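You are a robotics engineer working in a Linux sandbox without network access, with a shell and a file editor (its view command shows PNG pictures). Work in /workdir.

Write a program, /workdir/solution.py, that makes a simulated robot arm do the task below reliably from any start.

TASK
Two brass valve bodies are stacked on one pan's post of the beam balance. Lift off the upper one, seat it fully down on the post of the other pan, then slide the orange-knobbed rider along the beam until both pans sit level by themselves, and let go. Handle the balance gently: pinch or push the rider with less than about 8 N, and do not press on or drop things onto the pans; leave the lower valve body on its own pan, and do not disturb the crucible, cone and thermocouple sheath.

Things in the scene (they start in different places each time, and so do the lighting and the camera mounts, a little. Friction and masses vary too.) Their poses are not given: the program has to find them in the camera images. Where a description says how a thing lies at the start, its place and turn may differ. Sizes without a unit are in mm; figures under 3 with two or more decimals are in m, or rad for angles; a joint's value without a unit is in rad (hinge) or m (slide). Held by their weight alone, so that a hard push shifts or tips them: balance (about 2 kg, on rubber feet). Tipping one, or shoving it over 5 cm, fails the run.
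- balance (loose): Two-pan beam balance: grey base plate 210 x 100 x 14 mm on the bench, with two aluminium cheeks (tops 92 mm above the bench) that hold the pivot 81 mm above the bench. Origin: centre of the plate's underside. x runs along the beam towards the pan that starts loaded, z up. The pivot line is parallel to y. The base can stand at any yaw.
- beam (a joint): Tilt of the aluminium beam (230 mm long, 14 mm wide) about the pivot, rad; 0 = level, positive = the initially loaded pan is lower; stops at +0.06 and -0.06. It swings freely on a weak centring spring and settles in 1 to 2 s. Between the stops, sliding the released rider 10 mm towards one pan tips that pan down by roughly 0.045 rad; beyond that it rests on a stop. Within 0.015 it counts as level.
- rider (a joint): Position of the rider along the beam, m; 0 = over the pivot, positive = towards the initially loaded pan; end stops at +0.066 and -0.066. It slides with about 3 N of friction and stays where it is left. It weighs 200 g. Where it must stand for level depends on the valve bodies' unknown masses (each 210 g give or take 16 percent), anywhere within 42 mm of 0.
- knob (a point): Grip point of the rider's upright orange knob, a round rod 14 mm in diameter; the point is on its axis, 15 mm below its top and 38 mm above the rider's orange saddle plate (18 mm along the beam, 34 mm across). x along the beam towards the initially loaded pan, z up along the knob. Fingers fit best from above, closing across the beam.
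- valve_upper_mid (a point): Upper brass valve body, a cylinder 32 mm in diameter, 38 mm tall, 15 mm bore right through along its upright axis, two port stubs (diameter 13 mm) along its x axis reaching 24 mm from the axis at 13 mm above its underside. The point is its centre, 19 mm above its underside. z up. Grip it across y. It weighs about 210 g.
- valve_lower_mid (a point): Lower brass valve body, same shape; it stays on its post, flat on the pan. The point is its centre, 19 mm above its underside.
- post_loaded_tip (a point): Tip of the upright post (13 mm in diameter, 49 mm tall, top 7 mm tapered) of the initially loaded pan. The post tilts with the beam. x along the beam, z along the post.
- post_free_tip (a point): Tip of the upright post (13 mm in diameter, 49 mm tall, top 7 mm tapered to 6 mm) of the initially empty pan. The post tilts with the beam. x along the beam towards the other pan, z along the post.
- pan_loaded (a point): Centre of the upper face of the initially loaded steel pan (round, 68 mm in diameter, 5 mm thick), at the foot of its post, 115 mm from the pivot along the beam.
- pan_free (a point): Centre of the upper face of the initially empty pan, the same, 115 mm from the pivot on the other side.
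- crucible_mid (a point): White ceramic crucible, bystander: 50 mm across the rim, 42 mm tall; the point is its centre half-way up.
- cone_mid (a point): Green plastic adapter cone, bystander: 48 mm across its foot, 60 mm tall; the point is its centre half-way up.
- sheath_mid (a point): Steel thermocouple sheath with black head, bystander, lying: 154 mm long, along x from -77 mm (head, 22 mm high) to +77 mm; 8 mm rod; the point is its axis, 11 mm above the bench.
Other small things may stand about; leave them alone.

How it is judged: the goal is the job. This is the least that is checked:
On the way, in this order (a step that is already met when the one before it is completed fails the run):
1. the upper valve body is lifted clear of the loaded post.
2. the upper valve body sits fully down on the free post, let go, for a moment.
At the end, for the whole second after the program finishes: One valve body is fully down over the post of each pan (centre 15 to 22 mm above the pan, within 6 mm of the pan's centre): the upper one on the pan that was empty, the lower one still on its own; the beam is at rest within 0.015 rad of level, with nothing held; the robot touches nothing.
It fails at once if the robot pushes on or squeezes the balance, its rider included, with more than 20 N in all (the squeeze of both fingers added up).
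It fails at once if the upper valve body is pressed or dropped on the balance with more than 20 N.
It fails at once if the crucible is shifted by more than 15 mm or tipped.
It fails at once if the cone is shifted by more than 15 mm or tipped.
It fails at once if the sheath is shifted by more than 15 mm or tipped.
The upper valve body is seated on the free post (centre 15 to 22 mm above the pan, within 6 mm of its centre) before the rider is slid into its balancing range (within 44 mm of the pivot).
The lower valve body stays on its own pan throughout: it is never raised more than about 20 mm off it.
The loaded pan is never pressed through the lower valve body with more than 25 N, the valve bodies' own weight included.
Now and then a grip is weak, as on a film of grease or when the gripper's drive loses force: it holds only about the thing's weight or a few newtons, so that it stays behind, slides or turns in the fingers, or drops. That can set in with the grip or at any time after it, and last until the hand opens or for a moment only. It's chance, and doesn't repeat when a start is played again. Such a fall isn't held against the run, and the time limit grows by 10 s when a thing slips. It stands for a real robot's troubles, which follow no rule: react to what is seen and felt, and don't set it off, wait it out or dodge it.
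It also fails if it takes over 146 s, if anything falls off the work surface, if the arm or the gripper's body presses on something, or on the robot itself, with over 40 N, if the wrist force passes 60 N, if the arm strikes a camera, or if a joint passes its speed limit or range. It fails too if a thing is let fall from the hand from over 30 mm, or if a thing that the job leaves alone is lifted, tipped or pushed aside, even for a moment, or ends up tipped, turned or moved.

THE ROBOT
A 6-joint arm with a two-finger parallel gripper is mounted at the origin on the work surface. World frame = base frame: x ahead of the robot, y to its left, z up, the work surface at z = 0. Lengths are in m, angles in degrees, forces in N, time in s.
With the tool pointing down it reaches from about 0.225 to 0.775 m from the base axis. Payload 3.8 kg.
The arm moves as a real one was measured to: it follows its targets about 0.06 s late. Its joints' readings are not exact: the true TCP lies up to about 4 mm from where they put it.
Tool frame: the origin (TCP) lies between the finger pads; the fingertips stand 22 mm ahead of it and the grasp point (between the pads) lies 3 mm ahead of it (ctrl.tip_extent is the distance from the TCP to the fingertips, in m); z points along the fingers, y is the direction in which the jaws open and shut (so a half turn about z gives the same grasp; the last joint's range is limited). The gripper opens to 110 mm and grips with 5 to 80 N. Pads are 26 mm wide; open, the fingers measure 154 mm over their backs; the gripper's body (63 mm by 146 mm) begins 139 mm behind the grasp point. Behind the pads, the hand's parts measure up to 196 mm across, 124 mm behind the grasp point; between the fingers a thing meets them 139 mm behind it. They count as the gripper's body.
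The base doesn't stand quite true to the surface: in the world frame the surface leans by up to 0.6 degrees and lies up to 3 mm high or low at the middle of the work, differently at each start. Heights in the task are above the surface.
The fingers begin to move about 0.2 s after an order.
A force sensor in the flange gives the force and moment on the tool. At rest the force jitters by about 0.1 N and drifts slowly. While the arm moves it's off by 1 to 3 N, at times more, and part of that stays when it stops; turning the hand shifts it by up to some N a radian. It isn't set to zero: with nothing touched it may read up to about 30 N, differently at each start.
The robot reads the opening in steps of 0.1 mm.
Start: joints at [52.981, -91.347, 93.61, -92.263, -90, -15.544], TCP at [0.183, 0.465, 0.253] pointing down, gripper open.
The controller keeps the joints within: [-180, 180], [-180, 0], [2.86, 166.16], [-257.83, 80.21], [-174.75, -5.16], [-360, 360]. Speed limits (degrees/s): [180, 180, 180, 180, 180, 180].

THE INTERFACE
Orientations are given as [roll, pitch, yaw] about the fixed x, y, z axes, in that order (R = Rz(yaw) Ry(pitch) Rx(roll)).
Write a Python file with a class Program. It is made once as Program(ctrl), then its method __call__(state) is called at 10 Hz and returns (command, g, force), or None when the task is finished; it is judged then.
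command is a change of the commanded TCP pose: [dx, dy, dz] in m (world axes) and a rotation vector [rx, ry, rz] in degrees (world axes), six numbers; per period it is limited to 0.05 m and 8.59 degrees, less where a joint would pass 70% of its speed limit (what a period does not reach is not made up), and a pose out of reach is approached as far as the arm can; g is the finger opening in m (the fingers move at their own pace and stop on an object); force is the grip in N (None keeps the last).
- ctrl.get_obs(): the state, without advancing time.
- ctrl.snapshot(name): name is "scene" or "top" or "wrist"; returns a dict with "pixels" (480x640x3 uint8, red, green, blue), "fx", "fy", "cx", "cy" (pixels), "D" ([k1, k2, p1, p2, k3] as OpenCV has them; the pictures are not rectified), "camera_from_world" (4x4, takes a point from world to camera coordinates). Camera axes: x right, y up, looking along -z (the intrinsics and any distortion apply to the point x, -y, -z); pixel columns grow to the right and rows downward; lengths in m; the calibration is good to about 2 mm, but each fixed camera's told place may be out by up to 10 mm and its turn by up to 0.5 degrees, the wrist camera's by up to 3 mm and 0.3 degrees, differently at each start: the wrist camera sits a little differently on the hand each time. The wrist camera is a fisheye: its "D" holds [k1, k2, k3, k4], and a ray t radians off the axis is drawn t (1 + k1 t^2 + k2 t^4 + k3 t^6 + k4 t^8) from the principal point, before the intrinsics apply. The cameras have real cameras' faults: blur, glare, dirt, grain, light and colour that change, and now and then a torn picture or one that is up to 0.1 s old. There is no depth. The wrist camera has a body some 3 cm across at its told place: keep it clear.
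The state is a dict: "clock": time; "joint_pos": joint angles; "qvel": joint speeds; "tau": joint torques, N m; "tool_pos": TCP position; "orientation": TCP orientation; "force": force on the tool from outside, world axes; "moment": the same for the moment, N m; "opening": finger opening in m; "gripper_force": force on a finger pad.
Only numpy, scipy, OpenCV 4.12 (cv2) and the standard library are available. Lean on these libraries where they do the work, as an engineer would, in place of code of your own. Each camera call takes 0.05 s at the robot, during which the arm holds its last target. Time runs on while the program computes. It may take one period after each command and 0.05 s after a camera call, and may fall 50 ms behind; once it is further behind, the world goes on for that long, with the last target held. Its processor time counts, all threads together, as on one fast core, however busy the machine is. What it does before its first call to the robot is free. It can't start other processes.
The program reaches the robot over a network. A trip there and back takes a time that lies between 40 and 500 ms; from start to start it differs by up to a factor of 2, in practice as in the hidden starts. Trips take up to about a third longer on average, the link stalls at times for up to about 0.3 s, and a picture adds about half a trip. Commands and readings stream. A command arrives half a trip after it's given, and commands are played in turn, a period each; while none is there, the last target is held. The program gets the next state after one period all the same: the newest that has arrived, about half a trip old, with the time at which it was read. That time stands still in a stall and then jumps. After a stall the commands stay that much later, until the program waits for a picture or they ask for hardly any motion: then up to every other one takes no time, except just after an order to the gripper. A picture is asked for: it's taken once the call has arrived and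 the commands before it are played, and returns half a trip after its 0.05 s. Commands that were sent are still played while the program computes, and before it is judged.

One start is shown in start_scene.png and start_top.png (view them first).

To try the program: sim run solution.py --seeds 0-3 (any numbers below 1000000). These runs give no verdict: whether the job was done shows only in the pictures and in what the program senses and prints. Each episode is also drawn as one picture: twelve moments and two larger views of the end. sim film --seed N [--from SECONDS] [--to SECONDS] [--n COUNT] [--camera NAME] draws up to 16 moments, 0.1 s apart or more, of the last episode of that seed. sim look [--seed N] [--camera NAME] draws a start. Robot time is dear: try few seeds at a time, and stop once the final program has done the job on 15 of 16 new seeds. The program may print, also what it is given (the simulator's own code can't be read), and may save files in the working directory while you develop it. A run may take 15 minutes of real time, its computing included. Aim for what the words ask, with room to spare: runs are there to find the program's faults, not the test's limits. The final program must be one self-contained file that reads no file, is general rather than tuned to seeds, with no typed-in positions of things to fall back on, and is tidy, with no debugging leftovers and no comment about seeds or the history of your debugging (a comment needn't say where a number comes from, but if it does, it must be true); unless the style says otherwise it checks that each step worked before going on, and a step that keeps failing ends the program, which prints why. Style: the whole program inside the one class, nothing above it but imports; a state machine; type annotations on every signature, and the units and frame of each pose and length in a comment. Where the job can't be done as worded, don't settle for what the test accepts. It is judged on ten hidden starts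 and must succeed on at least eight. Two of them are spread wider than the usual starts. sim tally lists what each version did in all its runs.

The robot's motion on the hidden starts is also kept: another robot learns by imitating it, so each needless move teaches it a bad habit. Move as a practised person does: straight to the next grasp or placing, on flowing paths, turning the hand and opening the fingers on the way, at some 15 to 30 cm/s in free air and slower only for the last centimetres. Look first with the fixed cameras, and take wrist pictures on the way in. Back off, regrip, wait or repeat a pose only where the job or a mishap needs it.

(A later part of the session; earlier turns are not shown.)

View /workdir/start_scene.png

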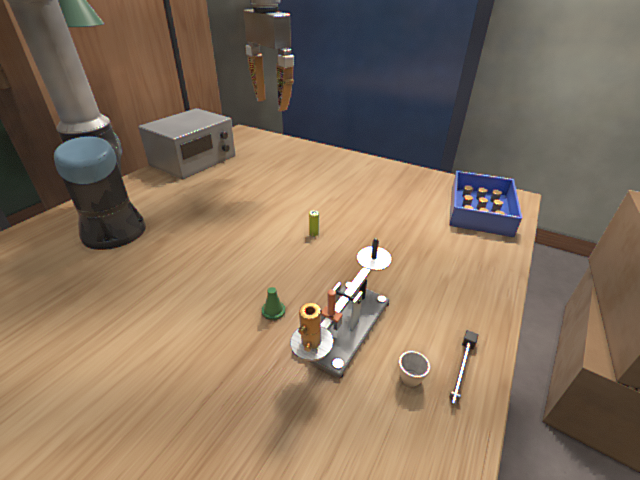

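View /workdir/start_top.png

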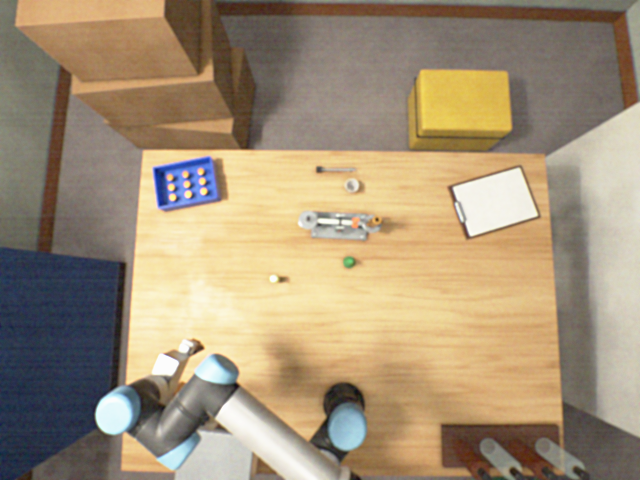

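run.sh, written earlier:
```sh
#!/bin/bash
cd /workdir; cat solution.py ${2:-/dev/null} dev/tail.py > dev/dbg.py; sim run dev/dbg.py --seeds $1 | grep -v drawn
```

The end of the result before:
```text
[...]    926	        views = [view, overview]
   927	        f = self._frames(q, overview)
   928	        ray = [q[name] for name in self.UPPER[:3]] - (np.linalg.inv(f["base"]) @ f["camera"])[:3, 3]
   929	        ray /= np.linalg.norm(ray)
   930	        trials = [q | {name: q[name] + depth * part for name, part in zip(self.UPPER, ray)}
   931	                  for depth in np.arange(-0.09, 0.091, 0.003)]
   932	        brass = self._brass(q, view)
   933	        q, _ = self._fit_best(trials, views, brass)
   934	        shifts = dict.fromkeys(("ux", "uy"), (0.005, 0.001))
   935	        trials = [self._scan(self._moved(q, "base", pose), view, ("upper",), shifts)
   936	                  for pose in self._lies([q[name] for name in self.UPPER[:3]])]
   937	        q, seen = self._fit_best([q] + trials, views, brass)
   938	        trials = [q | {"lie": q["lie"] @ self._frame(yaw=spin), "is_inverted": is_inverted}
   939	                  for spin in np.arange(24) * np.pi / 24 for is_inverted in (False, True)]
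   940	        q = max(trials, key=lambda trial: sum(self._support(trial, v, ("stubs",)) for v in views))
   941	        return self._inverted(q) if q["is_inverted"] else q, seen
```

```bash
cd /workdir && sed -n 704,733p solution.py; cat dev/run.sh; cat dev/mk.sh; cat dev/tail.py; sim tally | tail -40
```

```text
    def _jacobian(self, q: Scene, view: View, outline: dict[str, Any],
                  names: Iterable[str]) -> np.ndarray:
        """Pixel motion of the outline per unit of each named quantity."""
        moved = [self._draw(q | {name: q[name] + 1e-5}, view, outline["parts"]) for name in names]
        return (np.stack(moved, -1) - outline["pixels"][..., None]) / 1e-5

    # ------------------------------------------------------------------ wrist camera

    def _look(self) -> Steps:
        """Take a wrist picture at rest, with its colour gradients (structure tensor)."""
        yield from self._hold(self.PERIOD)
        shot = self.ctrl.snapshot("wrist")
        self.obs = self.ctrl.get_obs()
        camera = np.linalg.inv(shot["camera_from_world"])
        if self.mount is None:
            tool = self._frame(*self.obs["tool_pos"], *np.radians(self.obs["orientation"]))
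            self.mount = np.linalg.inv(tool) @ camera
        tool = camera @ np.linalg.inv(self.mount)
        if np.abs(tool - self.pose).max() > 0.003:  # the arm fell short of its commands
            self.pose = tool
        image = cv2.GaussianBlur(np.float32(shot["pixels"]), (0, 0), 0.7)
        image *= 0.25 / max(np.median(image[::8, ::8]), 1.0)
        lab = cv2.cvtColor(image, cv2.COLOR_RGB2Lab) * np.float32([2, 4, 4])
        gx, gy = (cv2.Sobel(lab, -1, a, 1 - a, scale=1 / 8) for a in (1, 0))
        tensor = cv2.merge([cv2.transform(g, np.ones((1, 3))) for g in (gx * gx, gx * gy, gy * gy)])
        lens = np.array([[shot["fx"], 0, shot["cx"]], [0, shot["fy"], shot["cy"]], [0, 0, 1]])
        return shot | {"tool": tool @ self._frame(yaw=self.HAND_YAW), "time": self.obs["clock"],
                       "opening": self.obs["opening"], "lens": lens,
                       "sharp": tensor, "soft": cv2.GaussianBlur(tensor, (0, 0), 1.0)}

#!/bin/bash
cd /workdir; cat solution.py ${2:-/dev/null} dev/tail.py > dev/dbg.py; sim run dev/dbg.py --seeds $1 | grep -v drawn
mkinj () 
{ 
    cat > dev/inj.py <<E

_P0=Program
class Program(_P0):
    def __call__(s,st):
        r=super().__call__(st)
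        if s.tries.get('carry')==1 and r is not None:
            if not hasattr(s,'k'):
                s.k=0; import os; s.k0=$1+os.urandom(1)[0]%$2; print('inject at',s.k0)
            s.k+=1
            if s.k0<=s.k<s.k0+$3: r=(r[0],0.0335,r[2])
        return r
E

}

import pickle as _pk, time as _tm
_Base=Program
class Program(_Base):
    def __init__(s,ctrl):
        s.log=dict(obs=[],shots=[],fits=[],ev=[]); s.fn='/workdir/data/r_%d_%s.pkl'%(_tm.time()%1e6,__import__('os').urandom(2).hex())
        class C:
            tip_extent=ctrl.tip_extent
            def get_obs(_): return ctrl.get_obs()
            def snapshot(_,n):
                r=ctrl.snapshot(n); s.log['shots'].append((n,r)); return r
        super().__init__(C()); s.prev={}; s.txt=[]
    def say(s,*a):
        s.txt.append(' '.join(map(str,a)))
    def _fit(s,prior,views,bodies,spread,*a):
        q,g=super()._fit(prior,views,bodies,spread,*a);view=views[0]
        s.log['fits'].append(dict(shot=len(s.log['shots'])-1,prior=dict(prior),q=dict(q),holder=q['holder'],tool=view['tool']@s._frame(yaw=-s.HAND_YAW),opening=view['opening'],mount=s.mount,state=s.cur(),bodies=bodies,g=g))
        s.say('   %.1f'%s.obs['clock'],' '.join('%s=%.1f'%(k,q[k]*1000) for k in spread),'|',' '.join('%s %.2f'%(k[:3],v) for k,v in g.items()))
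        return q,g
    def cur(s): return getattr(s,'_cur','')
    def __getattribute__(s,n):
        v=object.__getattribute__(s,n)
        if n[1:] in STATES and n[0]=='_':
            def w():
                s._cur=n[1:]; s.say('%.1f'%s.obs['clock'],n[1:].upper(),'op %.1f gf %.1f'%(s.obs['opening']*1000,s.obs['gripper_force']), 'target %.1f'%(s.target*1000) if n=='_push' else '')
                r=yield from v()
                s.res=r; s.log.setdefault('scenes',[]).append((n[1:],len(s.log['shots'])-1,dict(s.scene)))
                return r
            return w
        return v
    def __call__(s,st):
        try: r=super().__call__(st)
        except Exception:
            import traceback; s.say(traceback.format_exc()); r=None; s.res='EXC'
        s.log['obs'].append((s.cur(),st,s.pose.copy(),r))
        if r is None:
            s.say('END',s.res,'%.1f'%st['clock']); s.log['txt']=s.txt
            _pk.dump(s.log,open(s.fn,'wb')); print(s.fn[9:], ' '.join(t.split()[1].lower() for t in s.txt[:-1] if t[0].isdigit()), '| tilt %.4f'%s.scene['tilt'], s.res if s.res=='EXC' else '')
        return r
STATES='locate approach grasp carry aim seat inspect push read leave find pick withdraw survey fetch raise upend'.split()
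version 1, dev/probe.py: 2 runs, on seeds 0-1; peak wrist force 0 N, highest fall 0 mm, largest shift of a thing to be left alone 0 mm
version 2, dev/survey.py: 2 runs, on seeds 2-3; peak wrist force 5 N, highest fall 0 mm, largest shift of a thing to be left alone 0 mm
version 3, dev/dbg.py: 2 runs, on seeds 2-3; peak wrist force 5 N, highest fall 0 mm, largest shift of a thing to be left alone 0 mm
version 4, dev/dbg.py: 8 runs, on seeds 10-17; peak wrist force 5 N, highest fall 0 mm, largest shift of a thing to be left alone 0 mm
version 5, dev/dbg.py: 1 runs, on seeds 20; peak wrist force 5 N, highest fall 0 mm, largest shift of a thing to be left alone 0 mm
version 6, dev/dbg.py: 6 runs, on seeds 21-26; peak wrist force 4 N, highest fall 69 mm, largest shift of a thing to be left alone 0 mm
version 7, dev/dbg.py: 4 runs, on seeds 27-30; peak wrist force 5 N, highest fall 69 mm, largest shift of a thing to be left alone 18 mm
version 8, dev/dbg.py: 3 runs, on seeds 31-33; peak wrist force 6 N, highest fall 66 mm, largest shift of a thing to be left alone 87 mm
version 9, dev/dbg.py: 1 runs, on seeds 34; peak wrist force 5 N, highest fall 22 mm, largest shift of a thing to be left alone 0 mm
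version 10, dev/dbg.py: 1 runs, on seeds 35; peak wrist force 5 N, highest fall 0 mm, largest shift of a thing to be left alone 0 mm
version 11, dev/dbg.py: 3 runs, on seeds 36-38; peak wrist force 46 N, highest fall 4 mm, largest shift of a thing to be left alone 30 mm
version 12, dev/dbg.py: 2 runs, on seeds 39-40; peak wrist force 9 N, highest fall 4 mm, largest shift of a thing to be left alone 0 mm
The program as it stands hasn't run.
```

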